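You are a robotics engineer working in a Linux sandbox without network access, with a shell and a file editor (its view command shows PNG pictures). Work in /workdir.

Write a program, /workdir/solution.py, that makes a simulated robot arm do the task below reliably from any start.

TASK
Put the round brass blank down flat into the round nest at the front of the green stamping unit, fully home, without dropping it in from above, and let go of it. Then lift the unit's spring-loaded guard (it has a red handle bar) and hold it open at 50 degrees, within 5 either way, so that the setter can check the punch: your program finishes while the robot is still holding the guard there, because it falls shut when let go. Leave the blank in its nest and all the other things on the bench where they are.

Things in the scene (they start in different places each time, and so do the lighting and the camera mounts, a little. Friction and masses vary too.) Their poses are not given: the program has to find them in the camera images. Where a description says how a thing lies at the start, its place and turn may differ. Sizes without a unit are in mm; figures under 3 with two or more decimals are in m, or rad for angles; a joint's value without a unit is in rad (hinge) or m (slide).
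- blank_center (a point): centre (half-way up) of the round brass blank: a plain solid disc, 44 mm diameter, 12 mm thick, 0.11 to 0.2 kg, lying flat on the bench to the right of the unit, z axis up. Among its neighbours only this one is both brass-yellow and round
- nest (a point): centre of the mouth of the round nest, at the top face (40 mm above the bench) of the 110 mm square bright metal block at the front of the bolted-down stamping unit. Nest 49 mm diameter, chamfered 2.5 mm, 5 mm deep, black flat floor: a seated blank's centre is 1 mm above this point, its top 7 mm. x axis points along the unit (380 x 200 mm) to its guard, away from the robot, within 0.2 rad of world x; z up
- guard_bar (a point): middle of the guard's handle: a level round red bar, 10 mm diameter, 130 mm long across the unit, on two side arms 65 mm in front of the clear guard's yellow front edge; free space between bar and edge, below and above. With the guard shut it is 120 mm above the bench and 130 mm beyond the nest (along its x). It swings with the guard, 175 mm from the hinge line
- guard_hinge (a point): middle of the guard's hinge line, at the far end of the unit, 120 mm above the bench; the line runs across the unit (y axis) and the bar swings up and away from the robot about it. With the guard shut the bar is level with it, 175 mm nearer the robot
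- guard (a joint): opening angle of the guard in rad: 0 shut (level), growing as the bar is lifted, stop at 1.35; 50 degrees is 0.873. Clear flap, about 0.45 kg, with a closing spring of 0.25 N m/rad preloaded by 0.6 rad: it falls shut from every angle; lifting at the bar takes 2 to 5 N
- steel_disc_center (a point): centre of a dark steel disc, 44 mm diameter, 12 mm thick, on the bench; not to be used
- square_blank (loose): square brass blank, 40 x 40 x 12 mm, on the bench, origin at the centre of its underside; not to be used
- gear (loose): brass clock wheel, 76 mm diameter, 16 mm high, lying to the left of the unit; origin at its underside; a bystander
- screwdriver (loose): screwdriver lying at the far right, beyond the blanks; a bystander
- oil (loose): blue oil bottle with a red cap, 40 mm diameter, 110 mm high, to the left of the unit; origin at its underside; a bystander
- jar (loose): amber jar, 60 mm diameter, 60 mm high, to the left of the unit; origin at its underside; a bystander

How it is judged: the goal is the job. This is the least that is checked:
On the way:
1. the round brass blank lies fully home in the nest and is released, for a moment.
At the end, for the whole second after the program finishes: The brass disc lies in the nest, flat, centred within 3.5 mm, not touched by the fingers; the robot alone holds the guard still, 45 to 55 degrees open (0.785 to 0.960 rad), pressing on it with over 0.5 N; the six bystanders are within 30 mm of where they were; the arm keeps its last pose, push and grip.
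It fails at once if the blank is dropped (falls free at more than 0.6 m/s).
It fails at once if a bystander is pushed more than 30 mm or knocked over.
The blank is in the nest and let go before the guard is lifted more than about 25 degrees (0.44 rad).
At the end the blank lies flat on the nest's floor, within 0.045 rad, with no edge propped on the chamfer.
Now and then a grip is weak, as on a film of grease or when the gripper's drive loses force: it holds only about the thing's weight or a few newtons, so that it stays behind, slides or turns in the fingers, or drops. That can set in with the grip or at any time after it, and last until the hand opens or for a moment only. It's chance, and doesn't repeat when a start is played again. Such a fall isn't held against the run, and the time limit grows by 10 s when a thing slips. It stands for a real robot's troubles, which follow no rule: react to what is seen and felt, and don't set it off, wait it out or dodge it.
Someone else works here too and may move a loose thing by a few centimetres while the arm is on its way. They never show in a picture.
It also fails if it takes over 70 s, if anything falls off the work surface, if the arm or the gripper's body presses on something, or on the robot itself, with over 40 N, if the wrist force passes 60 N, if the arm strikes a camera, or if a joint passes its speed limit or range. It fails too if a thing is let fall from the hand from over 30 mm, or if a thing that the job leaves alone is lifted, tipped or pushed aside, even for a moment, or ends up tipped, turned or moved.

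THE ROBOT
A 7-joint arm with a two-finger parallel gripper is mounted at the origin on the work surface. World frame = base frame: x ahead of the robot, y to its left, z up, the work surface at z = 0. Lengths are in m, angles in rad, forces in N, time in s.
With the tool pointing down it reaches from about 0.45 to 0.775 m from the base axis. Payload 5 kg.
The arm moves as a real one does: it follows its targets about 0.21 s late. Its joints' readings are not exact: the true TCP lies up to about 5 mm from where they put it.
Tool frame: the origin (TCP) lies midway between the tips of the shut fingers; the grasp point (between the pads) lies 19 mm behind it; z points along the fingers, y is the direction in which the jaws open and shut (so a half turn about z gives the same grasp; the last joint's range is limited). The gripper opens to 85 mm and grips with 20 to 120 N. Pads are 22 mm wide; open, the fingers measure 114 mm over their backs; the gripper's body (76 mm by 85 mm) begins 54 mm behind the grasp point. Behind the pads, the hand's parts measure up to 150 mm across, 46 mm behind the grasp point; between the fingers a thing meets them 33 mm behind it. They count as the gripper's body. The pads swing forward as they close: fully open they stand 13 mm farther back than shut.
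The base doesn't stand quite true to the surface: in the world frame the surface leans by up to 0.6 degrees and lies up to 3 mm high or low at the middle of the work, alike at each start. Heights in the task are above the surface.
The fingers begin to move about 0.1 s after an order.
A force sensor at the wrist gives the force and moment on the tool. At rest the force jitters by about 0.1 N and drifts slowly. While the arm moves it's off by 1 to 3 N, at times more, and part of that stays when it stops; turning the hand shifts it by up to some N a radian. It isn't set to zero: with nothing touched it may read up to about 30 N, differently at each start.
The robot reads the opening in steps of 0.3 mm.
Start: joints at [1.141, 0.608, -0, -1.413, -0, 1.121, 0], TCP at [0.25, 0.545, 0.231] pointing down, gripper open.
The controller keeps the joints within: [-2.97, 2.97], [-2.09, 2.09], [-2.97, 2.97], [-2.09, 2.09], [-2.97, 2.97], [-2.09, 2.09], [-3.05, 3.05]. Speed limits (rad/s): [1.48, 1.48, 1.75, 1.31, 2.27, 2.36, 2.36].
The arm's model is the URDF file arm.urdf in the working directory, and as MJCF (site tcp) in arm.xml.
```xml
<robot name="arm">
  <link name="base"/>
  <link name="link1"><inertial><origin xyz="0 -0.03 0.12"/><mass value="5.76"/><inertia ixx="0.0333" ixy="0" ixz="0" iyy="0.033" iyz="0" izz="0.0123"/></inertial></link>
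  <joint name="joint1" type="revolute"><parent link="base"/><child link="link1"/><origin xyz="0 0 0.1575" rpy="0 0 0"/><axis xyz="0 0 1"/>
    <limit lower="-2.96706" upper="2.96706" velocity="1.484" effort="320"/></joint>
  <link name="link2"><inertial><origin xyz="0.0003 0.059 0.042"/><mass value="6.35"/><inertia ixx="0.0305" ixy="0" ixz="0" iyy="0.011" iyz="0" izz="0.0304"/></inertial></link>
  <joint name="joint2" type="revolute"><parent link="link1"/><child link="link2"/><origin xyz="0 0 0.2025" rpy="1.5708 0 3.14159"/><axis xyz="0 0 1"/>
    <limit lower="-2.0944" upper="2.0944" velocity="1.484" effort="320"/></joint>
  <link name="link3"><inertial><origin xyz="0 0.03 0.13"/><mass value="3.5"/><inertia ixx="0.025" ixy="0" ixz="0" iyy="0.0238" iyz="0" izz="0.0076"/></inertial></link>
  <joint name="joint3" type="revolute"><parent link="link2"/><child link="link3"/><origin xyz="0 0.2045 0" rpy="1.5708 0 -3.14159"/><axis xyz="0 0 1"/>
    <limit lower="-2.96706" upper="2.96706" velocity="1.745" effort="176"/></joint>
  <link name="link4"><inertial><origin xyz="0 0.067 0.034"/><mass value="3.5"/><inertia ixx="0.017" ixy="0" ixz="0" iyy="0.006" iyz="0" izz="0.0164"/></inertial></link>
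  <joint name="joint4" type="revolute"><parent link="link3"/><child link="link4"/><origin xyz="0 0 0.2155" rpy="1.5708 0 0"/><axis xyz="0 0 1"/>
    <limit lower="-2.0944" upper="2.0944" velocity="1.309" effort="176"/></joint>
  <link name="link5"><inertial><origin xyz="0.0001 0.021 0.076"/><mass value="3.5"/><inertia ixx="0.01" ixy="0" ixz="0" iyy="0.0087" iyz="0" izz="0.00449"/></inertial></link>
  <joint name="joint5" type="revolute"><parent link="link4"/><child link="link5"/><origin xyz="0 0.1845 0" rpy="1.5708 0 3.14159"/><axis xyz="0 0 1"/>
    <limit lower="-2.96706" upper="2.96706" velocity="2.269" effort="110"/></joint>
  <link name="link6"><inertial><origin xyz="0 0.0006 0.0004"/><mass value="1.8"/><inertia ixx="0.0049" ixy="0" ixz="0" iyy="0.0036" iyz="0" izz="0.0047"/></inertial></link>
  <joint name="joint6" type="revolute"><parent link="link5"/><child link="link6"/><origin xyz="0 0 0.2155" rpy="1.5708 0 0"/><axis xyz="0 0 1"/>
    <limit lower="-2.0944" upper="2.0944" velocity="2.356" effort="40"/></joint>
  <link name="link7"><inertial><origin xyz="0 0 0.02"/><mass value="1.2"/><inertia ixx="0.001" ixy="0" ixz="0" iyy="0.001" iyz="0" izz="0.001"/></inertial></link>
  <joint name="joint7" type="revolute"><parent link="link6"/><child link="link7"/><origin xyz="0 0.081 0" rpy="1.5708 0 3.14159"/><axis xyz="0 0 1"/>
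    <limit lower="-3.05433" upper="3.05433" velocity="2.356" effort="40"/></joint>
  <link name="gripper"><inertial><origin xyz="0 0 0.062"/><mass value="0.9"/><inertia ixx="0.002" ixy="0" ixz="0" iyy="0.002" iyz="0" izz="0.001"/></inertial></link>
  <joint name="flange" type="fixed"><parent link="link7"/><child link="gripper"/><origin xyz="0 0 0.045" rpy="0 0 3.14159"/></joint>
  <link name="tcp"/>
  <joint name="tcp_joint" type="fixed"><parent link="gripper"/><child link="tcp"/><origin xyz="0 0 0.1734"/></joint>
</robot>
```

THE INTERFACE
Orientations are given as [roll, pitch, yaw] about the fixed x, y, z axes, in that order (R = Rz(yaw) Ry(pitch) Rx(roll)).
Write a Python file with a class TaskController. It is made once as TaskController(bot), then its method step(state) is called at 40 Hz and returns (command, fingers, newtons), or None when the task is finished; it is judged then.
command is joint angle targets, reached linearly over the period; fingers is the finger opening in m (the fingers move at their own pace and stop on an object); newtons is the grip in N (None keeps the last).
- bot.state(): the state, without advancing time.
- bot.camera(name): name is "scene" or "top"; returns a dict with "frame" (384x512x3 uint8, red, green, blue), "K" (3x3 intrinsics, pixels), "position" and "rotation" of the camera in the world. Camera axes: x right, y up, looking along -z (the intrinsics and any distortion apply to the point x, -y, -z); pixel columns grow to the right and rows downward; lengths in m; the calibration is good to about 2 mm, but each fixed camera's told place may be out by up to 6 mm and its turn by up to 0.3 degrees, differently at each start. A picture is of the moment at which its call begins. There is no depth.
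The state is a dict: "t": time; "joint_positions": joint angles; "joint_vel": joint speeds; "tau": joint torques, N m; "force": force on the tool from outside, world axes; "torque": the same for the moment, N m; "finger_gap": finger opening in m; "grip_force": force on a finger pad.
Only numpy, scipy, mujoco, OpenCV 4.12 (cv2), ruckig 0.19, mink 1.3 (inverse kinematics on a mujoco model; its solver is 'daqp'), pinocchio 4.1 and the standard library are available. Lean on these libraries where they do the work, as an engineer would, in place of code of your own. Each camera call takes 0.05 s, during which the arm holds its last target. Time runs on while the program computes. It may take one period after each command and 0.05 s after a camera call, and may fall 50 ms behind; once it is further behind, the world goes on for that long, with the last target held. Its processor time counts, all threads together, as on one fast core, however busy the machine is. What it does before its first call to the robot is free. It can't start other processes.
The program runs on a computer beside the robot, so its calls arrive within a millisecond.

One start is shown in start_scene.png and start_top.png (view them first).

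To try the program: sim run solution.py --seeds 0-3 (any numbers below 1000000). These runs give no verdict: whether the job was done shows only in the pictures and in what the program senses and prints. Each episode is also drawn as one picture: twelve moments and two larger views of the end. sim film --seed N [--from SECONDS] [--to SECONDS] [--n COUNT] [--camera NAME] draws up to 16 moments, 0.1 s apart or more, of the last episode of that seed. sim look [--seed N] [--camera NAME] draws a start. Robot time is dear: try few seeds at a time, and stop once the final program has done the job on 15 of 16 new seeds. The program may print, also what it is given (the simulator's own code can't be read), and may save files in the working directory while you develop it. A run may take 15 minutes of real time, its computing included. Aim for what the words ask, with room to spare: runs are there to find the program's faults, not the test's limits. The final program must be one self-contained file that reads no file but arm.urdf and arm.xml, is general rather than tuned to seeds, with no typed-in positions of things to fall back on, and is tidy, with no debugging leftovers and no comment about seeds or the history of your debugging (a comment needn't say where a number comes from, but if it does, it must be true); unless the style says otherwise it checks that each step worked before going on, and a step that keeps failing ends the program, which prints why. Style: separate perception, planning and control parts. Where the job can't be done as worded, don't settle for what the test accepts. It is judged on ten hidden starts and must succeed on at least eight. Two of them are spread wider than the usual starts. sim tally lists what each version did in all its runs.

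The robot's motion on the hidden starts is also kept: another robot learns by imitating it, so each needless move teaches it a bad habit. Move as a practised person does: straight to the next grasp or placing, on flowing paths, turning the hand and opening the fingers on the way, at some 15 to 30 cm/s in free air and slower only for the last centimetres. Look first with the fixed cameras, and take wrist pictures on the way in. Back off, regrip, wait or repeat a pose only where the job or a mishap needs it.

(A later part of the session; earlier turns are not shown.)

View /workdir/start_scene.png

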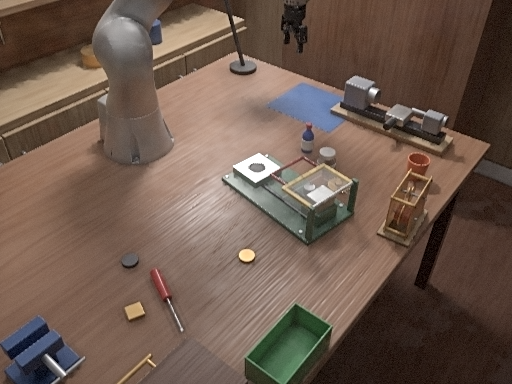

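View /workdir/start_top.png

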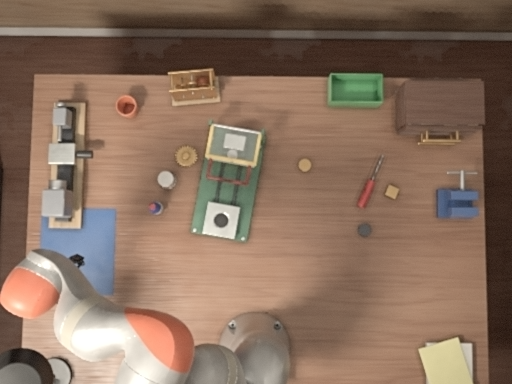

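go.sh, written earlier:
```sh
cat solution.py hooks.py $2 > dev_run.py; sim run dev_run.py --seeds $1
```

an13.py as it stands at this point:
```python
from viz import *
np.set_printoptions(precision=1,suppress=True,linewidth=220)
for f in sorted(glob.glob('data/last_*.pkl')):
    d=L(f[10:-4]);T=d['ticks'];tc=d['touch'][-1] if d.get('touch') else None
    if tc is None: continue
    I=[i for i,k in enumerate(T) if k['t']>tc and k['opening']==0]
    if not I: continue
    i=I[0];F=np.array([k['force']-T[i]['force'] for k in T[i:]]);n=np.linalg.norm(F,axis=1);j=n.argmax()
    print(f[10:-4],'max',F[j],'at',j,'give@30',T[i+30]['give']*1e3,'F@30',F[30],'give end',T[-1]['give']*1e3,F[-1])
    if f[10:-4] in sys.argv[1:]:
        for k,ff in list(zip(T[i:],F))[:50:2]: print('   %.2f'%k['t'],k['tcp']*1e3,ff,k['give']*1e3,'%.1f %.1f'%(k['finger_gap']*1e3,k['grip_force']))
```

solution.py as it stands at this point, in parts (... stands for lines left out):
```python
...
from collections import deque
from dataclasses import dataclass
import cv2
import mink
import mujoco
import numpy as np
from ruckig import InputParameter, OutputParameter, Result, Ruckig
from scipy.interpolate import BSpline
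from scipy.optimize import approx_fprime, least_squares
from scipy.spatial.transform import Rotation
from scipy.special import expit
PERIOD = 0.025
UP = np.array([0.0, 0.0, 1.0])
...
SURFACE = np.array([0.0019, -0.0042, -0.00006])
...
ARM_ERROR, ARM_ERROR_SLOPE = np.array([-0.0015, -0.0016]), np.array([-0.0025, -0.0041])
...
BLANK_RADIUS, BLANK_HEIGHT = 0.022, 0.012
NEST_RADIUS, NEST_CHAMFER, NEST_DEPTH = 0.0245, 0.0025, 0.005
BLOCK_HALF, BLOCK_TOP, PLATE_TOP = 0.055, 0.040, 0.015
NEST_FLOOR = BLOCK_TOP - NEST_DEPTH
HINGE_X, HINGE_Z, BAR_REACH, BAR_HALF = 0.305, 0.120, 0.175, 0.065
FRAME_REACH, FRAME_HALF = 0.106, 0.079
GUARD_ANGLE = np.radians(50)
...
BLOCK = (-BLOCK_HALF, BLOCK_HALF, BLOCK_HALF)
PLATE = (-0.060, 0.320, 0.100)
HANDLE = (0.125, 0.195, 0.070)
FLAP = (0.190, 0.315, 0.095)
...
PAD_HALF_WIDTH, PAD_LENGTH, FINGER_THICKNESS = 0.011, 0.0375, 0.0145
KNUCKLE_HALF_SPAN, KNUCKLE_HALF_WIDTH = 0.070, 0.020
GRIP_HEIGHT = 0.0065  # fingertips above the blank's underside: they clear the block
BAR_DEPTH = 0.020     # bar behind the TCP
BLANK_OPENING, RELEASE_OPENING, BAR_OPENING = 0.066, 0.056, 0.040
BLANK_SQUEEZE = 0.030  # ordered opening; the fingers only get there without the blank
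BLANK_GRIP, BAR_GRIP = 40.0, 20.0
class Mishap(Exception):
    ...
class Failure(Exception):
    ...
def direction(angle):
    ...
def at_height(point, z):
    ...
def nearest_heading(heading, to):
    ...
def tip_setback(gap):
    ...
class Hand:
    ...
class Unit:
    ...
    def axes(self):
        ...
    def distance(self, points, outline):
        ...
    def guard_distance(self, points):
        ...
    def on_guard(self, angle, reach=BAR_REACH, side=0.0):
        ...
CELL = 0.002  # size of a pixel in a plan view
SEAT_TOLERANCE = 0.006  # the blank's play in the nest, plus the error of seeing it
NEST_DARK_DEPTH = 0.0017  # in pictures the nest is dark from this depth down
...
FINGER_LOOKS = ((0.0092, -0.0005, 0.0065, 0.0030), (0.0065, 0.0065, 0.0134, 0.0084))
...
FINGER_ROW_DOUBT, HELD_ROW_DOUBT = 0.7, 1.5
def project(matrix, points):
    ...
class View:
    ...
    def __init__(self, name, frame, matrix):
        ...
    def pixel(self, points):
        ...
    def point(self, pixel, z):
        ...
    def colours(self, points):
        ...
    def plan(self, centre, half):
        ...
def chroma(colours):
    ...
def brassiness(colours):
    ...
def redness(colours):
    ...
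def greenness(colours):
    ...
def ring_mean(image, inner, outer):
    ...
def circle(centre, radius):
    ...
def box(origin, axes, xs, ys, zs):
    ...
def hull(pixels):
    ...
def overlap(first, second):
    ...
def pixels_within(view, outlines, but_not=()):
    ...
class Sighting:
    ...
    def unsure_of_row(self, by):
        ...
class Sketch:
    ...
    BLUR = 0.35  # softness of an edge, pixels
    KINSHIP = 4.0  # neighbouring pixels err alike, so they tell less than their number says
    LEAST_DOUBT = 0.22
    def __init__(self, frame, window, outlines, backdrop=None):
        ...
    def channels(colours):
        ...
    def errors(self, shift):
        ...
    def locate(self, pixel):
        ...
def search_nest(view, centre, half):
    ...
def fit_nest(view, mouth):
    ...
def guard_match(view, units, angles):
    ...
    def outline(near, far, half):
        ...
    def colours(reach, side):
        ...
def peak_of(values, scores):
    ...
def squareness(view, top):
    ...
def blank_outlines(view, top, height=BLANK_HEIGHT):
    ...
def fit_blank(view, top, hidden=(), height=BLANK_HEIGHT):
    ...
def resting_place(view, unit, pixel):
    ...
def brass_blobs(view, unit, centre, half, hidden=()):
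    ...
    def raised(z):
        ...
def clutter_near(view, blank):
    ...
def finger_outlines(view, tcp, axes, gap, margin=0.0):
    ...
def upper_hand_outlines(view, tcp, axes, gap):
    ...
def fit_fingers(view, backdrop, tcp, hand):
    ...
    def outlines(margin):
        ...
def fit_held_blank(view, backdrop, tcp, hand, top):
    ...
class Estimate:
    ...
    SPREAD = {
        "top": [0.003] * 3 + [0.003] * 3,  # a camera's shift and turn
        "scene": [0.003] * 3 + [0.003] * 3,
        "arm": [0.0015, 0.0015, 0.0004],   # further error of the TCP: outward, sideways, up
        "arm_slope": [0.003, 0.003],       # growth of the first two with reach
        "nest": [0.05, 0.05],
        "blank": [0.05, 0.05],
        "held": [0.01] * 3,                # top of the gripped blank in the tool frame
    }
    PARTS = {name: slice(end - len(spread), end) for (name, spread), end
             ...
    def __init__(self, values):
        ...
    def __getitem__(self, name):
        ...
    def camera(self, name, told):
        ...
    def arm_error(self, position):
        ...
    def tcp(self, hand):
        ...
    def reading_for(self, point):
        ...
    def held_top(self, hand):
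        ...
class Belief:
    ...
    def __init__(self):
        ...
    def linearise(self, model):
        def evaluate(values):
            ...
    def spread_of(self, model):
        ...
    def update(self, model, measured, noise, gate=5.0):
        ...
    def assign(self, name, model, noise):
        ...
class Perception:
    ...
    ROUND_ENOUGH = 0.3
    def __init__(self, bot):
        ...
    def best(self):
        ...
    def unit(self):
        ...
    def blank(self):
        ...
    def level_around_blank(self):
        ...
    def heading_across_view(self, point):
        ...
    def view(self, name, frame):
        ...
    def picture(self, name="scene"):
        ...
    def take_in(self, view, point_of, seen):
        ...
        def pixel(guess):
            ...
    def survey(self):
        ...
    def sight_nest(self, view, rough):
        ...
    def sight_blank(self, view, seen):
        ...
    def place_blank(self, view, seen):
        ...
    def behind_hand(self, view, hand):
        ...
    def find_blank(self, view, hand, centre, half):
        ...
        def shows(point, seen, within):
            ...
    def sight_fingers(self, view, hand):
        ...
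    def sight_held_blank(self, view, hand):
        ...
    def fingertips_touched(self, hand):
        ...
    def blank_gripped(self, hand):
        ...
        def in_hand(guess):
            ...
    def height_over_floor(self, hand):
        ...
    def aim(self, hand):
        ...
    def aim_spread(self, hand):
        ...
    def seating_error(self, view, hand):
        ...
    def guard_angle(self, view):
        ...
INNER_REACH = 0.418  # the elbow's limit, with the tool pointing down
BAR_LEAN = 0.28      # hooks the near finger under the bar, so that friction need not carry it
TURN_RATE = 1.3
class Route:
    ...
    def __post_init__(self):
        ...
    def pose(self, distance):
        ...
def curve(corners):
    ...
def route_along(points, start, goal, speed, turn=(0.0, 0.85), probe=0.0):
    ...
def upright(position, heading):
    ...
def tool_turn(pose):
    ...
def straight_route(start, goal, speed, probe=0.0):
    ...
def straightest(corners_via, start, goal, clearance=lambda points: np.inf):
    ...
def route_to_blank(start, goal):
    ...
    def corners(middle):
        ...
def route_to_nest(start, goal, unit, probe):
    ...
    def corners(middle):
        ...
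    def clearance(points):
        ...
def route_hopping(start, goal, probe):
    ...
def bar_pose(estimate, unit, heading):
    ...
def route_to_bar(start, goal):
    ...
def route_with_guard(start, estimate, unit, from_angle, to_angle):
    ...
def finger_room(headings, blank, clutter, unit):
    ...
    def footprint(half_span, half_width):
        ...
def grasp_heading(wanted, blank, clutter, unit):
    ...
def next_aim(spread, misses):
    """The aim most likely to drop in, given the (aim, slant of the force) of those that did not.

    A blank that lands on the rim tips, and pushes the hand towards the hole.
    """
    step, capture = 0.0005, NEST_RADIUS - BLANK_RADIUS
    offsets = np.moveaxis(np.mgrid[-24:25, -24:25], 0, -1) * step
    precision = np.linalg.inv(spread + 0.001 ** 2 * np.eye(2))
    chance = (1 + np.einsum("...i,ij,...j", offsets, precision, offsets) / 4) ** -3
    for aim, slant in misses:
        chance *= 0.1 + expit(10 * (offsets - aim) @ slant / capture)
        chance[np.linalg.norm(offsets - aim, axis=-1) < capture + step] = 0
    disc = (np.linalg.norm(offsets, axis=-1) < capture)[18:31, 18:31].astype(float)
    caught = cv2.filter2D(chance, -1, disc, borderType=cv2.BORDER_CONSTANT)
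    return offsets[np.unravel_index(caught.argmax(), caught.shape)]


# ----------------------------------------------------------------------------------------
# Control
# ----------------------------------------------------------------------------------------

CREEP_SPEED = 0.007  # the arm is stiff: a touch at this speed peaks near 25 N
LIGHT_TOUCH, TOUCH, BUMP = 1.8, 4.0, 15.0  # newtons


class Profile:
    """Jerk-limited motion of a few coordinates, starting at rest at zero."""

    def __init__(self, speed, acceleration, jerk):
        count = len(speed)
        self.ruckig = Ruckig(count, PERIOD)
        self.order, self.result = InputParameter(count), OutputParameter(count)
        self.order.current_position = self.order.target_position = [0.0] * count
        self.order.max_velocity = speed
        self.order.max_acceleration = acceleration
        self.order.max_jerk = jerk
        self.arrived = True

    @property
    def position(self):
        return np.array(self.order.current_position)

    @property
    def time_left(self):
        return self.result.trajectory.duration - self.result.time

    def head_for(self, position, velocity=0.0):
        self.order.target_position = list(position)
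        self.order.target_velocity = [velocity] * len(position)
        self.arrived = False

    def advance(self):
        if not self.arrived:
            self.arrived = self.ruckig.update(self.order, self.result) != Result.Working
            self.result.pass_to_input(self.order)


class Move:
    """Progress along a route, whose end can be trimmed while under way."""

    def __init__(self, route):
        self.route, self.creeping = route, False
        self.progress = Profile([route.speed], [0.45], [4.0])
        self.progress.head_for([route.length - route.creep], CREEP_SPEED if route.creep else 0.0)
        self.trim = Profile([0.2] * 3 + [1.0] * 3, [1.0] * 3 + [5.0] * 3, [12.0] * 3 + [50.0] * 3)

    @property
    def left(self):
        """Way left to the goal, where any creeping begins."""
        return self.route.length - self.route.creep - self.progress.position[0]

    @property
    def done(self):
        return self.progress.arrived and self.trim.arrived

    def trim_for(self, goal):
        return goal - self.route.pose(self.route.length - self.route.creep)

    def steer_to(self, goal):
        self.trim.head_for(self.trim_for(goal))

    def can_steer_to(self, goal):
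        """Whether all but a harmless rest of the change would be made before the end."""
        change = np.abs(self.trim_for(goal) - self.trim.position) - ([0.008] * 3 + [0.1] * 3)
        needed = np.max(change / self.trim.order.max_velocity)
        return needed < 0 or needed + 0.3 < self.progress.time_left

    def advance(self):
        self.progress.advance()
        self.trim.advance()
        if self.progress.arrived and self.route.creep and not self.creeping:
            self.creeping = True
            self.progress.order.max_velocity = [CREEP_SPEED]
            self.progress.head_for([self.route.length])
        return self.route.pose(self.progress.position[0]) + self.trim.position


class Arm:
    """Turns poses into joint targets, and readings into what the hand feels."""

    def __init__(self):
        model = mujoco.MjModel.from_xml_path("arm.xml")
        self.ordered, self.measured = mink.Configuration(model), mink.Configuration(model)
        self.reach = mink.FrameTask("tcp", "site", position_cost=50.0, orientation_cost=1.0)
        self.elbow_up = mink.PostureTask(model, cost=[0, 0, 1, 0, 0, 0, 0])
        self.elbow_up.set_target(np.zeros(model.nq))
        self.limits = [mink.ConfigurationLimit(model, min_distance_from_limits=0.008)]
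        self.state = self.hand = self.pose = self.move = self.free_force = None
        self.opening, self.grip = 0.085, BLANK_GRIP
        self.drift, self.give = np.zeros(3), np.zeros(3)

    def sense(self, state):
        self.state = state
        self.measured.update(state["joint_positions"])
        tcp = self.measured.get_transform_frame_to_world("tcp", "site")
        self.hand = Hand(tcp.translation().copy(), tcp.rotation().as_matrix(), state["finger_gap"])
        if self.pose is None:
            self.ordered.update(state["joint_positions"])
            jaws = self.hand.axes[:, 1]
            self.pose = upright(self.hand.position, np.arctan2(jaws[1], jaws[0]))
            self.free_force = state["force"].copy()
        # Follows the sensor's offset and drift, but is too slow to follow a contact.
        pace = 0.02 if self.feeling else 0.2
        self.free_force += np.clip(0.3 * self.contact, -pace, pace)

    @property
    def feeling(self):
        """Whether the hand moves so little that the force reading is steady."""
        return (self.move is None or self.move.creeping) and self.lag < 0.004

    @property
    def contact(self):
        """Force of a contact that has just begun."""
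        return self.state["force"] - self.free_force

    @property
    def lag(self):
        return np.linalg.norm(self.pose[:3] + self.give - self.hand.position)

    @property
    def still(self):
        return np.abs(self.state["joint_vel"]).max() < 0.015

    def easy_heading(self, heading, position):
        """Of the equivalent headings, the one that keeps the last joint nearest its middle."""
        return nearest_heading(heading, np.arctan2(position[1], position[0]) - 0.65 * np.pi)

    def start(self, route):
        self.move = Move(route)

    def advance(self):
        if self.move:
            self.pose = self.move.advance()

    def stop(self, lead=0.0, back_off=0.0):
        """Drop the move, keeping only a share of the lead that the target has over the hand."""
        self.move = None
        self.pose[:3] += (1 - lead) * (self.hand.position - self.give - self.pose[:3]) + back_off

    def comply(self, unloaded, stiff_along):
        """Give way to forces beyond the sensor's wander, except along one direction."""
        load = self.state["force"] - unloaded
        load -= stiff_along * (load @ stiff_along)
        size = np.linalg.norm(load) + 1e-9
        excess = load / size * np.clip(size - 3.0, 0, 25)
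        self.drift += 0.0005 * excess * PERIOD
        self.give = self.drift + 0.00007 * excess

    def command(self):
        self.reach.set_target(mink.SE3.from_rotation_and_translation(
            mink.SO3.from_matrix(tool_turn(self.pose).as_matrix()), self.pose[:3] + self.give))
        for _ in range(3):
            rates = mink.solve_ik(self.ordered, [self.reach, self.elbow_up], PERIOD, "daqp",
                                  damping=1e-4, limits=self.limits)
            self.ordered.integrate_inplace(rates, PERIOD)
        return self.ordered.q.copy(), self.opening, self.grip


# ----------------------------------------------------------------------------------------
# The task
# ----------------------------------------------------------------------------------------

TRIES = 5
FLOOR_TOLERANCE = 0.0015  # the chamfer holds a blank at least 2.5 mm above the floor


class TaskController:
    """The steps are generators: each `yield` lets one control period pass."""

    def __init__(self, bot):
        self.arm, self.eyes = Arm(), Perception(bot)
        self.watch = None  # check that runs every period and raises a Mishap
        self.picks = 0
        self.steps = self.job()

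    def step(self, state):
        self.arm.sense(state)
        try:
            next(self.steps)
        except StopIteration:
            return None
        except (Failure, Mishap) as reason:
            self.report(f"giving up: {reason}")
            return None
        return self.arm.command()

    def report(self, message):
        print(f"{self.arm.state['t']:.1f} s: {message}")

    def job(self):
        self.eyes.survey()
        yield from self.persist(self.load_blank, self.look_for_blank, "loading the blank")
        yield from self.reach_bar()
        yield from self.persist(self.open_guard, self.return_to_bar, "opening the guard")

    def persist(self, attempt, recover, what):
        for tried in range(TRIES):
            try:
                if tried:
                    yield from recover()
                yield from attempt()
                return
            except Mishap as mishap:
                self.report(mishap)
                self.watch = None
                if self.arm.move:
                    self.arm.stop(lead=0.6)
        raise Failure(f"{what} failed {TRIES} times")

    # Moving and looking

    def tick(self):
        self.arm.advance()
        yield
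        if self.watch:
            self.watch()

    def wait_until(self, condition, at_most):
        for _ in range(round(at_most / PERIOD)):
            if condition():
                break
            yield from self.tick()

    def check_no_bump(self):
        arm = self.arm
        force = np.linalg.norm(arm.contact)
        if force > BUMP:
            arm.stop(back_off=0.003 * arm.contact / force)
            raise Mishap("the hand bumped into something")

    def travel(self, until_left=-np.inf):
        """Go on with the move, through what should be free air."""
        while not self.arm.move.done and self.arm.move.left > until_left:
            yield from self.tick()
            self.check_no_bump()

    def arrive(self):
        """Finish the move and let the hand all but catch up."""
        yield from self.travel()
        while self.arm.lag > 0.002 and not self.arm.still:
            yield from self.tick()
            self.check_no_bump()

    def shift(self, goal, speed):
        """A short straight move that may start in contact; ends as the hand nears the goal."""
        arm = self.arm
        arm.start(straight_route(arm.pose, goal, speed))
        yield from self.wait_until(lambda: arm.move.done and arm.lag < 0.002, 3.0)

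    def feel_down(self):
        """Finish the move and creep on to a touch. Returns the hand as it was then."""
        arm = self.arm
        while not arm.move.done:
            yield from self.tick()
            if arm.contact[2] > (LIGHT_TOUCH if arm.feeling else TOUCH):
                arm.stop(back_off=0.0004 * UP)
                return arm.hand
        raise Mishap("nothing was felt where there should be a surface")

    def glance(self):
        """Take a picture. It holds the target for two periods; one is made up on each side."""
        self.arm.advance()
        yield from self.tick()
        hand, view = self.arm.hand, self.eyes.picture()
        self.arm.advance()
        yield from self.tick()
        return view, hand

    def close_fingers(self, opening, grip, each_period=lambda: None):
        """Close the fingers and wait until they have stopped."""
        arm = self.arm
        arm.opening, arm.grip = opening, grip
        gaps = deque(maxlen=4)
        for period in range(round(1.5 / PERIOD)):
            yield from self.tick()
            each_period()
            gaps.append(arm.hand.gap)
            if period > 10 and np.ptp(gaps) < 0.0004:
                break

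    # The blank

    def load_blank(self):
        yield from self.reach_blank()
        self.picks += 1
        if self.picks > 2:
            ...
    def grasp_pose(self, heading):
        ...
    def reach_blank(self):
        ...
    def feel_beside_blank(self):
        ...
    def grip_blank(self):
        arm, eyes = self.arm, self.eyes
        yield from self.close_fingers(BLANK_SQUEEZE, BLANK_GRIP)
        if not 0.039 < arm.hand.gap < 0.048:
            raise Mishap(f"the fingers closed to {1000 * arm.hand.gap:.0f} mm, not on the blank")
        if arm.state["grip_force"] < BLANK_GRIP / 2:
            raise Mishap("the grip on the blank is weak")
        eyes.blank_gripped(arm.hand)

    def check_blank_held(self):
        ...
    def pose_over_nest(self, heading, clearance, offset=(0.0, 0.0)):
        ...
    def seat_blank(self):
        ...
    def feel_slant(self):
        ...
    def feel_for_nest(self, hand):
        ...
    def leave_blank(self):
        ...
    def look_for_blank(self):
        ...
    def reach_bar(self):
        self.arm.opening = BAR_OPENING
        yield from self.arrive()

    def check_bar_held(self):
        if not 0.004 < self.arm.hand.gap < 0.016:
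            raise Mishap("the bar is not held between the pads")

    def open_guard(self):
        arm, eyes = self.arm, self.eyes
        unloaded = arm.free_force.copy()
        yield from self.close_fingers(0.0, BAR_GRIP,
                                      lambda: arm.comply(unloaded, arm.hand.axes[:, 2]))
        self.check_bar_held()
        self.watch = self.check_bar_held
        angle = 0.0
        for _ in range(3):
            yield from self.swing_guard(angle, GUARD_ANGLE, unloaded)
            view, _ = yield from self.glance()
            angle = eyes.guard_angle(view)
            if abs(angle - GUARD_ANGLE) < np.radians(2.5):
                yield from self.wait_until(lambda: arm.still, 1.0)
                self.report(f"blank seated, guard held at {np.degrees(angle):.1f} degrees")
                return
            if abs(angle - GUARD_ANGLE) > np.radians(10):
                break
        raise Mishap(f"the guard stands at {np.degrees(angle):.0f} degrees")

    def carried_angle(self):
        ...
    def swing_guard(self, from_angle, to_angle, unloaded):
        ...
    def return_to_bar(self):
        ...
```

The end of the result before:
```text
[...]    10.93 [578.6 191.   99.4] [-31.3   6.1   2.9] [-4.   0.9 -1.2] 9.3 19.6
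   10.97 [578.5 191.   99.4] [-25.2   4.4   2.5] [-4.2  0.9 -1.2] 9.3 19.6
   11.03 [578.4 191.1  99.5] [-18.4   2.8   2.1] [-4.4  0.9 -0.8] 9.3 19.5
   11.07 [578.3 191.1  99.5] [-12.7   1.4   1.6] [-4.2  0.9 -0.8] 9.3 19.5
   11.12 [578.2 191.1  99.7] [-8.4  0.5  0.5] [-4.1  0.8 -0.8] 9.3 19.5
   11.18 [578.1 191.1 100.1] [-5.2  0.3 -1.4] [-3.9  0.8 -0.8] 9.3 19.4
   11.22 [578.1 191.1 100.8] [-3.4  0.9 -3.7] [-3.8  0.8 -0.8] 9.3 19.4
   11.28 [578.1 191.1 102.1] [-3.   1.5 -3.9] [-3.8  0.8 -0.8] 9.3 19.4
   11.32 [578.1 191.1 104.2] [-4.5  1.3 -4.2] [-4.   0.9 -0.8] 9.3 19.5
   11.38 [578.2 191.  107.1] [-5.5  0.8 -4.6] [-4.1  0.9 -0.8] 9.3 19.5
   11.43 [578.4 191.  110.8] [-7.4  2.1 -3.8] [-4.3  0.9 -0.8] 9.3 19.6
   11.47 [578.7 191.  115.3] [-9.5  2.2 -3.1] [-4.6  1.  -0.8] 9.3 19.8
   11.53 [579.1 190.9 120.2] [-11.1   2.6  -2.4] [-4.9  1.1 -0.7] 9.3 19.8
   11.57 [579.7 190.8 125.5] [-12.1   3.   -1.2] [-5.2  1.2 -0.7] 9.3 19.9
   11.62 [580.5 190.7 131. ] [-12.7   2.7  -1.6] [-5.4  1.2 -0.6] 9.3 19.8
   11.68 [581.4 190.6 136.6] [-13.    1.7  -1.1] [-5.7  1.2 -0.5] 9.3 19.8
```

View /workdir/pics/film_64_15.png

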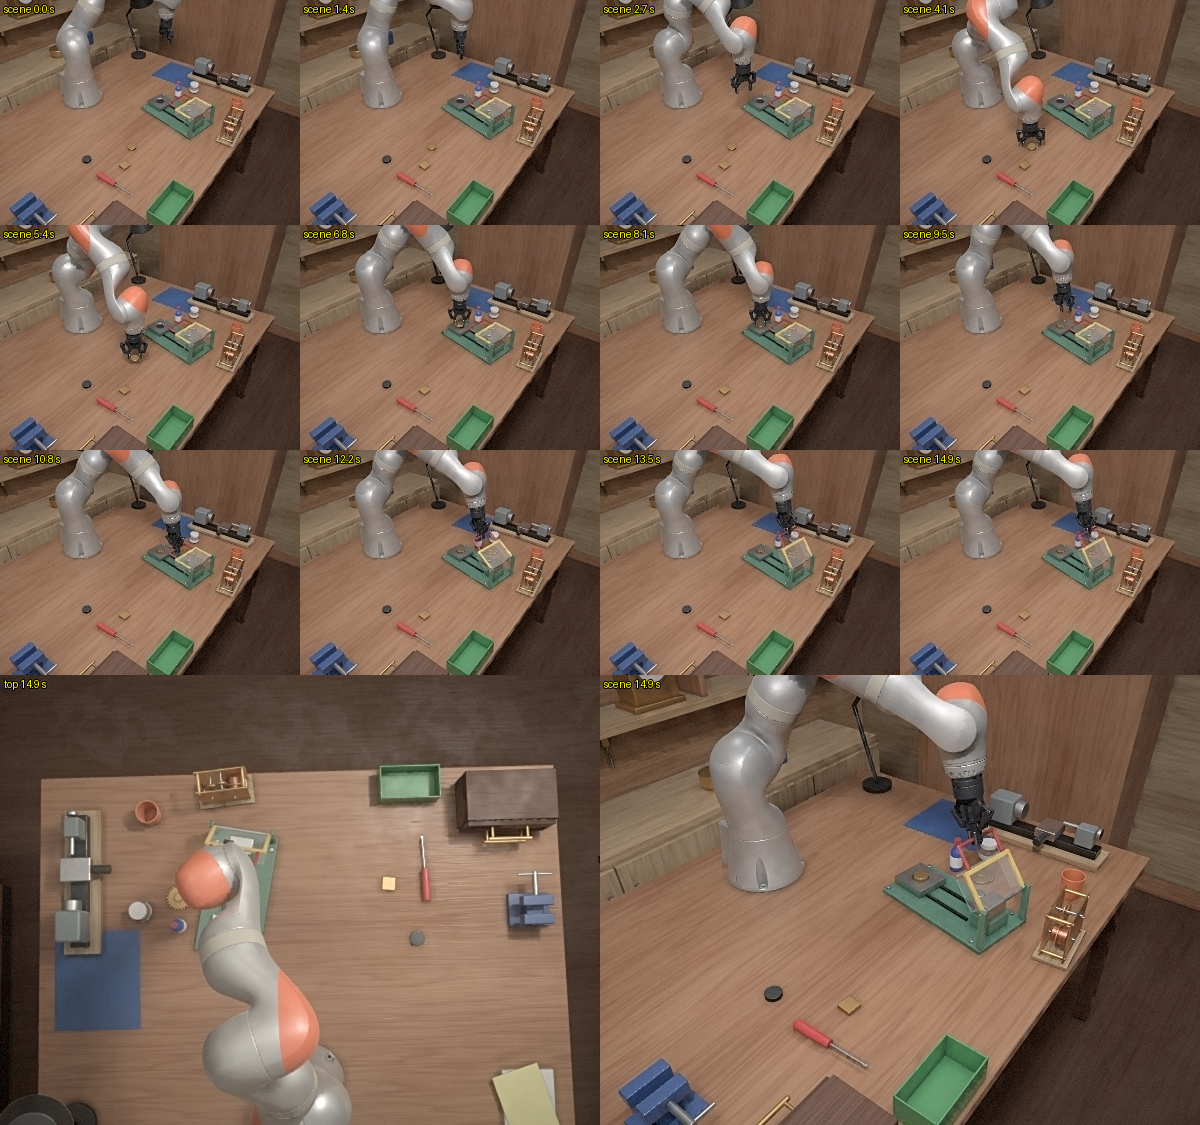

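```bash
cd /workdir && cat > rp.py <<'E'
s=open('solution.py').read()
def rep(a,b):
    global s
    assert s.count(a)==1,(s.count(a),a);s=s.replace(a,b)
def between(a,b,new):
    global s
    i=s.index(a);j=s.index(b,i) if b else len(s);s=s[:i]+new+s[j:]
def save(): open('solution.py','w').write(s)
E
cat > p21.py <<'E'
from rp import *
between('''    def close_fingers(''','''    # The blank''','')
rep('''        yield from self.close_fingers(BLANK_SQUEEZE, BLANK_GRIP)
''','''        arm.opening, arm.grip = BLANK_SQUEEZE, BLANK_GRIP
        yield from self.wait_until(lambda: arm.hand.gap < 0.050, 0.8)
        yield from self.wait_until(lambda: arm.fingers_still, 0.8)
''')
rep('''        self.drift, self.give = np.zeros(3), np.zeros(3)
''','''        self.drift, self.give = np.zeros(3), np.zeros(3)
        self.gaps = deque(maxlen=4)
''')
rep('''        if self.pose is None:
''','''        self.gaps.append(self.hand.gap)
        if self.pose is None:
''')
rep('''    def easy_heading(''','''    @property
    def fingers_still(self):
        return np.ptp(self.gaps) < 0.0004

    def easy_heading(''')
rep('''        """Give way to forces beyond the sensor's wander, except along one direction."""
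''','''        """Give way to loads beyond the sensor's wander, except along one direction.

        Returns the size of the load.
        """
''')
rep('''        self.give = self.drift + 0.00007 * excess
''','''        self.give = self.drift + 0.00007 * excess
        return size
''')
between('''    def open_guard(self):''','''        self.watch = self.check_bar_held''','''    def grip_bar(self, unloaded):
        """Close slowly at the last, so that the arm can give way when one pad touches first."""
        arm = self.arm
        arm.opening, arm.grip = 0.018, BAR_GRIP
        for _ in range(round(3.0 / PERIOD)):
            yield from self.tick()
            load = arm.comply(unloaded, arm.hand.axes[:, 2])
            if arm.opening == 0 and (arm.state["grip_force"] > BAR_GRIP / 2 or arm.fingers_still):
                break
            if load < 6.0 and arm.hand.gap < 0.030:
                arm.opening = arm.opening - 0.02 * PERIOD if arm.opening > 0.010 else 0.0
        self.check_bar_held()

    def open_guard(self):
        arm, eyes = self.arm, self.eyes
        unloaded = arm.free_force.copy()
        yield from self.grip_bar(unloaded)
''')
rep('''        angle = 0.0
        for _ in range(3):
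''','''        angle = -BAR_CREEP
        for _ in range(3):
''') if 0 else None
rep('''        angle = 0.0
        for _ in range(3):
            yield from self.swing_guard(angle, GUARD_ANGLE, unloaded)
            view, _ = yield from self.glance()
            angle = eyes.guard_angle(view)
''','''        swing = (0.0, GUARD_ANGLE + BAR_CREEP)
        for _ in range(3):
            yield from self.swing_guard(*swing, unloaded)
            view, _ = yield from self.glance()
            angle = eyes.guard_angle(view)
            swing = (angle, GUARD_ANGLE)
''')
rep('''TRIES = 5
''','''TRIES = 5
BAR_CREEP = 0.018  # opening angle lost as the turning bar creeps along the pads
''')
save()
E
python p21.py && sed -i "s/k\['opening'\]==0/k['opening']<.02/" an13.py && sh go.sh 15,19,24,25 | grep -v drawn; python an13.py 404554
```

```text
seed 15: ran (15.45 s, 0.17 s of it while the program computed)
  peaks (forces smoothed over 0.04 s; joint_speed as a share of its limit): {'wrist_N': 16.36, 'joint_speed': 0.58}
  printed:
    14.1 s: blank seated, guard held at 48.5 degrees
    0.0 nest 0.09,0.03~0.23 | 0.0 nest 0.94,0.96~0.28 | 0.0 blan -0.13,-0.13~0.25 | 3.4 fing 0.86,-1.85~0.80 | 3.6 fing -0.16,-0.28~0.78 | 3.9 fing -0.26,0.31~0.86 | 6.0 held -0.34,1.31~1.53 | 6.3 held -0.21,1.20~1.53 | 6.7 held 0.08,0.70~1.53 | TOUCH 8.2 above floor 0.63 off [-0. -0.] | SEAT 3.0 [ 2.2 -2.1] | weight -0.9 off [-3.6  5.3] | barF close [-12.2   3.2   1.5] max 16 end 5 gap 9.3 kin 48.8
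    id 404554 nest [447.1 211.7] blank [ 540.5 -162.5   12. ] arm [-0.6  0.8  0. ] held [ 0.3  0.2 -7.1] cpu [262.   34.3  29.   28.8]
seed 19: ran (15.89 s, 0.12 s of it while the program computed)
  peaks (forces smoothed over 0.04 s; joint_speed as a share of its limit): {'wrist_N': 18.35, 'joint_speed': 0.55}
  printed:
    14.5 s: blank seated, guard held at 48.6 degrees
    0.0 nest 0.31,0.02~0.22 | 0.0 nest -3.42,-0.30~0.24 | 0.0 blan -0.47,-0.22~0.25 | 3.9 fing 1.54,-1.40~0.76 | 4.1 fing -0.25,-0.76~0.76 | 4.4 fing -0.52,-0.25~0.78 | 6.6 held -0.52,0.74~1.53 | 6.9 held -0.61,0.83~1.53 | 7.3 held 0.17,1.14~1.54 | TOUCH 8.9 above floor 0.26 off [-0.1 -0. ] | SEAT 1.6 [ 0.8 -1.4] | weight -1.2 off [-5.   3.8] | barF close [-6.9  1.9  0.1] max 15 end 4 gap 9.3 kin 49.2
    id 396501 nest [467.8  49.2] blank [ 409.4 -352.8   12. ] arm [-1.4  0.8  0. ] held [ 0.5  0.3 -7.2] cpu [322.   36.4  32.4  32.2]
seed 24: ran (15.14 s, 0.09 s of it while the program computed)
  peaks (forces smoothed over 0.04 s; joint_speed as a share of its limit): {'wrist_N': 20.59, 'joint_speed': 0.45}; upsets: ['blank was moved 35 mm at 3.4 s']
  printed:
    13.8 s: blank seated, guard held at 49.1 degrees
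    0.0 nest -0.03,-0.24~0.23 | 0.0 nest -0.66,3.55~0.24 | 0.0 blan 0.08,-0.01~0.25 | 3.9 fing 0.64,-0.62~0.75 | 4.1 fing 0.05,-0.31~0.75 | 4.3 fing -0.02,-0.38~0.77 | 6.4 held -0.02,-0.42~1.52 | 6.7 held -0.09,-0.51~1.52 | 7.1 held 0.29,0.20~1.52 | TOUCH 8.8 above floor 0.08 off [-0. -0.] | SEAT 2.2 [ 1.5 -1.6] | weight -1.5 off [1.9 0.2] | barF close [-0.  -0.1  0.1] max 16 end 5 gap 9.3 kin 50.1
    id 369733 nest [444.1  16.3] blank [ 476.6 -354.7   12. ] arm [-0.   0.1  0. ] held [-0.1  0.  -7.2] cpu [257.6  39.7  39.1  36.4]
seed 25: ran (14.98 s, 0.08 s of it while the program computed)
  peaks (forces smoothed over 0.04 s; joint_speed as a share of its limit): {'wrist_N': 15.9, 'joint_speed': 0.62}
  printed:
    13.6 s: blank seated, guard held at 48.8 degrees
    0.0 nest -0.18,-0.05~0.23 | 0.0 nest 1.60,2.75~0.25 | 0.0 blan -0.71,0.45~0.26 | 3.7 fing -4.97,-7.67~1.01 REJ | 3.9 fing -1.33,1.00~0.79 | 4.2 fing -0.38,0.37~0.77 | 6.2 held -0.13,0.41~1.53 | 6.5 held 0.14,-0.16~1.53 | 6.9 held 0.67,0.35~1.53 | TOUCH 8.6 above floor -0.45 off [-0. -0.] | SEAT 2.1 [ 1.4 -1.6] | weight -1.1 off [0.7 3.4] | barF close [0.  0.  0.2] max 16 end 5 gap 9.3 kin 49.8
    id 370494 nest [428.5  10. ] blank [ 611.4 -259.    12. ] arm [ 0.9 -1.2 -0. ] held [-0.4  0.  -7.1] cpu [248.2  33.3  30.7  29. ]
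4 run
369733 max [-15.2   1.9   4. ] at 82 give@30 [0. 0. 0.] F@30 [-1.5 -0.3  0.8] give end [-4.3  0.8  2.2] [-3.5  2.1 -2.4]
370494 max [-15.8   0.9   3.8] at 83 give@30 [-1.1  0.1 -0.1] F@30 [-11.4   0.9   0.7] give end [-5.5  0.7  2. ] [-4.4 -0.1 -2.2]
383151 max [-15.1   0.2   4. ] at 69 give@30 [ 0.1 -0.   0. ] F@30 [ 2.2  1.3 -4.9] give end [-4.1  0.7  2.1] [-4.3  0.5 -2.2]
396501 max [-15.4   2.6   2. ] at 100 give@30 [-1.2  0.3 -0.4] F@30 [-6.8  1.5  0.7] give end [-7.2  1.4  1.5] [-3.8  0.2 -2.9]
401166 max [-14.    2.8   6.3] at 73 give@30 [-0.5  0.1 -0.1] F@30 [-2.8  1.9 -4.2] give end [-4.8  1.4  2. ] [-2.2  2.9 -3.1]
404554 max [-15.3   3.3   1.4] at 50 give@30 [-1.7  0.4 -0.5] F@30 [-10.    2.    1.2] give end [-8.7  1.5  1.1] [-4.1  1.7 -2.2]
   10.55 [581.9 190.4 102.5] [0. 0. 0.] [0. 0. 0.] 39.9 0.0
   10.60 [582.1 190.4 102. ] [ 0.3 -0.2  0.1] [0. 0. 0.] 39.9 0.0
   10.65 [582.3 190.4 101.6] [ 0.1 -0.2 -0.2] [0. 0. 0.] 39.9 0.0
   10.70 [582.3 190.3 101.4] [ 0.5 -0.4 -0.1] [0. 0. 0.] 34.1 0.0
   10.75 [582.4 190.3 101.2] [ 0.3 -0.3 -0.3] [0. 0. 0.] 26.8 0.0
   10.80 [582.4 190.3 101.1] [ 0.2 -0.3 -0.2] [0. 0. 0.] 19.3 0.0
   10.85 [582.1 190.4 100.9] [-5.2  1.2  0.5] [-0.2  0.1 -0.1] 18.2 2.6
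   10.90 [581.8 190.4 100.7] [-10.6   2.6   0.7] [-0.7  0.2 -0.2] 17.2 5.1
   10.95 [581.5 190.5 100.6] [-10.9   2.2   1.3] [-0.9  0.2 -0.3] 16.5 5.2
   11.00 [581.3 190.6 100.5] [-11.7   2.8   1.4] [-1.2  0.3 -0.4] 16.2 5.6
   11.05 [581.2 190.6 100.5] [-9.7  1.9  1.3] [-1.2  0.3 -0.4] 16.2 4.7
   11.10 [581.2 190.6 100.5] [-7.8  1.3  1.2] [-1.2  0.3 -0.4] 16.2 3.7
   11.15 [581.1 190.6 100.5] [-6.2  0.9  1.1] [-1.2  0.3 -0.4] 16.2 3.0
   11.20 [581.1 190.6 100.5] [-5.2  0.7  1.1] [-1.2  0.3 -0.4] 16.2 2.5
   11.25 [581.1 190.6 100.5] [-4.8  0.5  1.1] [-1.2  0.3 -0.4] 16.2 2.2
   11.30 [580.8 190.7 100.4] [-10.    2.    1.2] [-1.7  0.4 -0.5] 15.1 4.7
   11.35 [580.5 190.7 100.2] [-13.8   2.9   1.3] [-2.1  0.5 -0.6] 14.1 6.7
   11.40 [580.2 190.8 100.1] [-13.4   2.2   1.7] [-2.4  0.5 -0.7] 13.8 6.4
   11.45 [580.1 190.8 100.1] [-11.1   1.5   1.5] [-2.4  0.5 -0.7] 13.8 5.3
   11.50 [580.  190.8 100.1] [-8.6  0.9  1.4] [-2.4  0.5 -0.7] 13.8 4.2
   11.55 [580.  190.8 100.1] [-7.1  0.8  1.5] [-2.4  0.5 -0.7] 13.4 3.4
   11.60 [579.9 190.8 100.1] [-5.8  0.3  1.4] [-2.4  0.5 -0.7] 13.4 2.8
   11.65 [579.9 190.8 100.2] [-5.4  0.4  1.2] [-2.4  0.5 -0.7] 13.4 2.5
   11.70 [579.8 190.8 100.1] [-8.3  1.3  1.4] [-2.6  0.5 -0.8] 13.1 3.9
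   11.75 [579.5 190.9 100. ] [-12.1   2.5   1.4] [-3.1  0.6 -0.9] 12.4 5.8
```

```bash
cd /workdir && cat > p22.py <<'E'
from rp import *
rep('''BAR_CREEP = 0.018  # opening angle lost as the turning bar creeps along the pads
''','''SWING_LOSS = 0.025  # opening angle lost as the arm gives way and the bar creeps along the pads
''')
rep("GUARD_ANGLE + BAR_CREEP","GUARD_ANGLE + SWING_LOSS")
rep("load < 6.0","load < 8.0")
save()
E
python p22.py; cat > inj1.py <<'E'

class TaskController(TaskController):
    # dev: wrong aim along the view, then a grip lost on the bar
    n=0;t0=None
    def mode(s): return {369733:(.0045,8),370494:(-.0045,35),383151:(.007,48)}[round(s.eyes.told['top'][1][0]*1e6)]
    def pose_over_nest(s,h,c,o=(0.,0.)):
        return super().pose_over_nest(h,c,np.array(o)+s.mode()[0]*np.array([.6,-.8]))
    def step(s,st):
        r=super().step(st)
        if r is None: return r
        if s.t0 is None and s.watch==s.check_bar_held and np.degrees(s.carried_angle())>s.mode()[1]: s.t0=st['t'];print('inject',s.t0)
        if s.t0 and st['t']<s.t0+.35: return r[0],.014,r[2]
        return r
E
sh go.sh 24,25,12 inj1.py | grep -v drawn
```

```text
seed 24: ran (26.8 s, 0.07 s of it while the program computed)
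  peaks (forces smoothed over 0.04 s; joint_speed as a share of its limit): {'wrist_N': 46.04, 'joint_speed': 0.46}; upsets: ['blank was moved 35 mm at 3.4 s']
  printed:
    8.1 s: the blank stopped short of the nest's floor
    12.9 s: the blank does not go into the nest
    inject 20.75
    21.2 s: the guard does not swing freely
    25.4 s: blank seated, guard held at 49.4 degrees
    0.0 nest -0.03,-0.24~0.23 | 0.0 nest -0.66,3.55~0.24 | 0.0 blan 0.08,-0.01~0.25 | 3.9 fing 0.64,-0.63~0.75 | 4.1 fing 0.05,-0.31~0.75 | 4.3 fing -0.02,-0.40~0.77 | 6.4 held 0.07,-0.50~1.52 | 6.7 held 0.09,-0.38~1.52 | 7.1 held 0.22,0.03~1.52 | TOUCH 8.1 above floor 4.89 off [ 2.7 -3.6] | slant% [-5.   5.6] | TOUCH 9.0 above floor 4.82 off [ 2.2 -3.1] | slant% [-8.4  9.4] | TOUCH 9.9 above floor 4.66 off [ 2.2 -2.6] | slant% [-19.8  22.1] | TOUCH 10.9 above floor 4.69 off [ 1.7 -2.6] | slant% [-13.   14.5] | TOUCH 11.8 above floor 4.51 off [ 1.7 -2.1] | slant% [-25.7  28.7] | TOUCH 12.9 above floor 4.21 off [ 1.2 -2.1] | 13.9 fing -0.23,-0.68~0.75 | 14.3 fing -0.12,-0.26~0.78 | 15.5 held -0.86,-0.05~1.52 | TOUCH 17.1 above floor 0.22 off [ 2.7 -3.6] | SEAT 5.0 [ 3.7 -3.3] | weight -1.3 off [-2.1  3.6] | barF close [-0.2  0.   0.4] max 50 end 5 gap 9.3 kin 50.4
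    id 369733 nest [444.8  16.8] blank [448.6  13.7  47. ] arm [-0.3  0.9  0. ] held [-0.2  0.5 -7.2] cpu [262.   41.9  39.7  37.1]
seed 25: ran (16.96 s, 0.18 s of it while the program computed)
  peaks (forces smoothed over 0.04 s; joint_speed as a share of its limit): {'wrist_N': 21.58, 'joint_speed': 0.62}
  printed:
    8.0 s: the blank stopped short of the nest's floor
    inject 14.9583
    15.6 s: blank seated, guard held at 49.2 degrees
    0.0 nest -0.18,-0.05~0.23 | 0.0 nest 1.60,2.75~0.25 | 0.0 blan -0.71,0.45~0.26 | 3.8 fing -4.98,-7.63~1.01 REJ | 4.0 fing -1.32,0.99~0.79 | 4.3 fing -0.35,0.36~0.77 | 6.3 held 0.21,0.36~1.54 | 6.6 held -0.07,0.11~1.53 | 7.0 held 0.63,0.61~1.53 | TOUCH 8.0 above floor 4.58 off [-2.7  3.6] | slant% [ 18.6 -20.6] | TOUCH 9.0 above floor 4.40 off [-2.2  3.1] | slant% [ 17.3 -19.2] | TOUCH 10.6 above floor 0.04 off [-2.2  2.6] | SEAT 0.8 [-0.8 -0.2] | weight -1.2 off [ 2.9 -0.9] | barF close [-0.1 -0.1  0.1] max 15 end 10 gap 9.3 kin 50.2
    id 370494 nest [428.4   9.9] blank [ 611.3 -259.1   12. ] arm [ 0.7 -1.2 -0. ] held [-0.3 -0.1 -7.1] cpu [290.4  28.6  27.   26.4]
seed 12: ran (51.24 s, 0.17 s of it while the program computed)
  peaks (forces smoothed over 0.04 s; joint_speed as a share of its limit): {'wrist_N': 32.74, 'joint_speed': 0.45}
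  printed:
    /workdir/dev_run.py:1448: RuntimeWarning: Mean of empty slice.
      tc=_L['touch'][-1];D=W[(tt>tc-.9)&(tt<tc-.05)].mean(0)-W[(tt>tc+.25)&(tt<tc+.5)].mean(0);_L['ev'].append('weight %.1f off %s'%(D[2],np.round(np.array([-D[4],D[3]])/D[2]*1e3,1)))
    numpy/_core/_methods.py:136: RuntimeWarning: invalid value encountered in divide
      ret = um.true_divide(
    8.4 s: the blank stopped short of the nest's floor
    12.6 s: the blank does not go into the nest
    16.1 s: the blank stopped short of the nest's floor
    20.6 s: the blank does not go into the nest
    26.0 s: the blank stopped short of the nest's floor
    30.0 s: the blank does not go into the nest
    35.4 s: the blank stopped short of the nest's floor
    39.9 s: the blank does not go into the nest
    45.4 s: the blank stopped short of the nest's floor
    49.9 s: the blank does not go into the nest
    49.9 s: giving up: loading the blank failed 5 times
    0.0 nest -0.04,-0.02~0.23 | 0.0 nest -1.05,3.92~0.25 | 0.0 blan 0.40,-0.20~0.25 | 3.8 fing 1.53,0.26~0.75 | 4.0 fing 0.05,0.07~0.75 | 4.2 fing 0.10,-0.05~0.76 | 6.9 held 0.54,0.26~1.54 | 7.1 held 0.03,0.18~1.53 | 7.5 held 0.15,0.63~1.54 | TOUCH 8.4 above floor 5.41 off [ 4.2 -5.6] | slant% [-6.9  8.6] | TOUCH 9.1 above floor 7.02 off [ 4.2 -5.6] | slant% [-7.5  9.4] | TOUCH 9.9 above floor 7.47 off [ 4.2 -5.6] | slant% [-10.8  13.6] | TOUCH 10.8 above floor 7.41 off [ 4.2 -5.6] | slant% [-9.5 11.9] | TOUCH 11.7 above floor 7.43 off [ 4.2 -5.6] | slant% [-12.5  15.6] | TOUCH 12.6 above floor 7.42 off [ 4.2 -5.6] | 13.5 fing -0.13,0.34~1.34 | 13.9 fing -0.12,-0.36~0.85 | 15.1 held -0.31,-0.28~1.52 | TOUCH 16.1 above floor 5.29 off [ 4.2 -5.6] | slant% [-8.7 10.9] | TOUCH 17.0 above floor 5.23 off [ 4.2 -5.6] | slant% [-8.8 11. ] | TOUCH 17.9 above floor 5.25 off [ 4.2 -5.6] | slant% [-8.3 10.4] | TOUCH 18.8 above floor 5.24 off [ 4.2 -5.6] | slant% [-7.8  9.8] | TOUCH 19.7 above floor 5.24 off [ 4.2 -5.6] | slant% [-7.7  9.7] | TOUCH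 20.6 above floor 5.28 off [ 3.7 -5.1] | 22.3 fing 0.03,-0.24~0.76 | TOUCH 23.8 above floor -6.22 off [-3.4  1.7] | 23.8 fing -0.24~0.00 | 25.0 held -0.25,-0.24~1.52 | TOUCH 26.0 above floor 5.10 off [ 4.2 -5.6] | slant% [-10.4  13.1] | TOUCH 26.4 above floor 7.35 off [ 4.2 -5.6] | slant% [ 6.7 -8.4] | TOUCH 27.3 above floor 7.55 off [ 4.7 -6.6] | slant% [-7.8  9.8] | TOUCH 28.2 above floor 7.51 off [ 4.7 -6.1] | slant% [-7.8  9.8] | TOUCH 29.1 above floor 7.49 off [ 4.7 -6.1] | slant% [-9.6 12. ] | TOUCH 30.0 above floor 7.50 off [ 4.7 -6.1] | 31.7 fing 0.12,-0.27~0.94 | TOUCH 33.2 above floor -6.14 off [-3.5  1.8] | 33.2 fing -0.05~0.00 | 34.5 held -0.27,-0.31~1.52 | TOUCH 35.4 above floor 5.10 off [ 4.2 -5.6] | slant% [-10.   12.5] | TOUCH 36.3 above floor 5.04 off [ 4.2 -5.6] | slant% [-10.1  12.6] | TOUCH 37.2 above floor 5.05 off [ 4.2 -5.6] | slant% [-7.5  9.4] | TOUCH 38.1 above floor 5.05 off [ 4.2 -5.6] | slant% [-8.4 10.5] | TOUCH 39.0 above floor 5.05 off [ 4.2 -5.6] | slant% [-8.7 10.9] | TOUCH 39.9 above floor 5.08 off [ 3.7 -5.1] | 41.7 fing 0.06,-0.37~0.83 | TOUCH 43.2 above floor -6.13 off [-3.5  1.8] | 43.2 fing -0.05~0.00 | 44.4 held -0.27,-0.28~1.52 | TOUCH 45.4 above floor 5.10 off [ 4.2 -5.6] | slant% [-8.9 11.2] | TOUCH 46.3 above floor 5.05 off [ 4.2 -5.6] | slant% [-8.5 10.7] | TOUCH 47.2 above floor 5.05 off [ 4.2 -5.6] | slant% [-9.2 11.6] | TOUCH 48.1 above floor 5.05 off [ 4.2 -5.6] | slant% [-8.9 11.2] | TOUCH 49.0 above floor 5.06 off [ 4.2 -5.6] | slant% [-9.3 11.7] | TOUCH 49.9 above floor 5.05 off [ 4.2 -5.6] | weight nan off [nan nan] | barF close [-0.7  0.4  0. ] max 39 end 5 gap 41.6 kin -10.5
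    id 383151 nest [377.1 212.9] blank [373.6 215.   47. ] arm [ 0.9  0.5 -0.3] held [-0.1  0.2 -7.4] cpu [313.4  37.   36.1  36. ]
3 run
```

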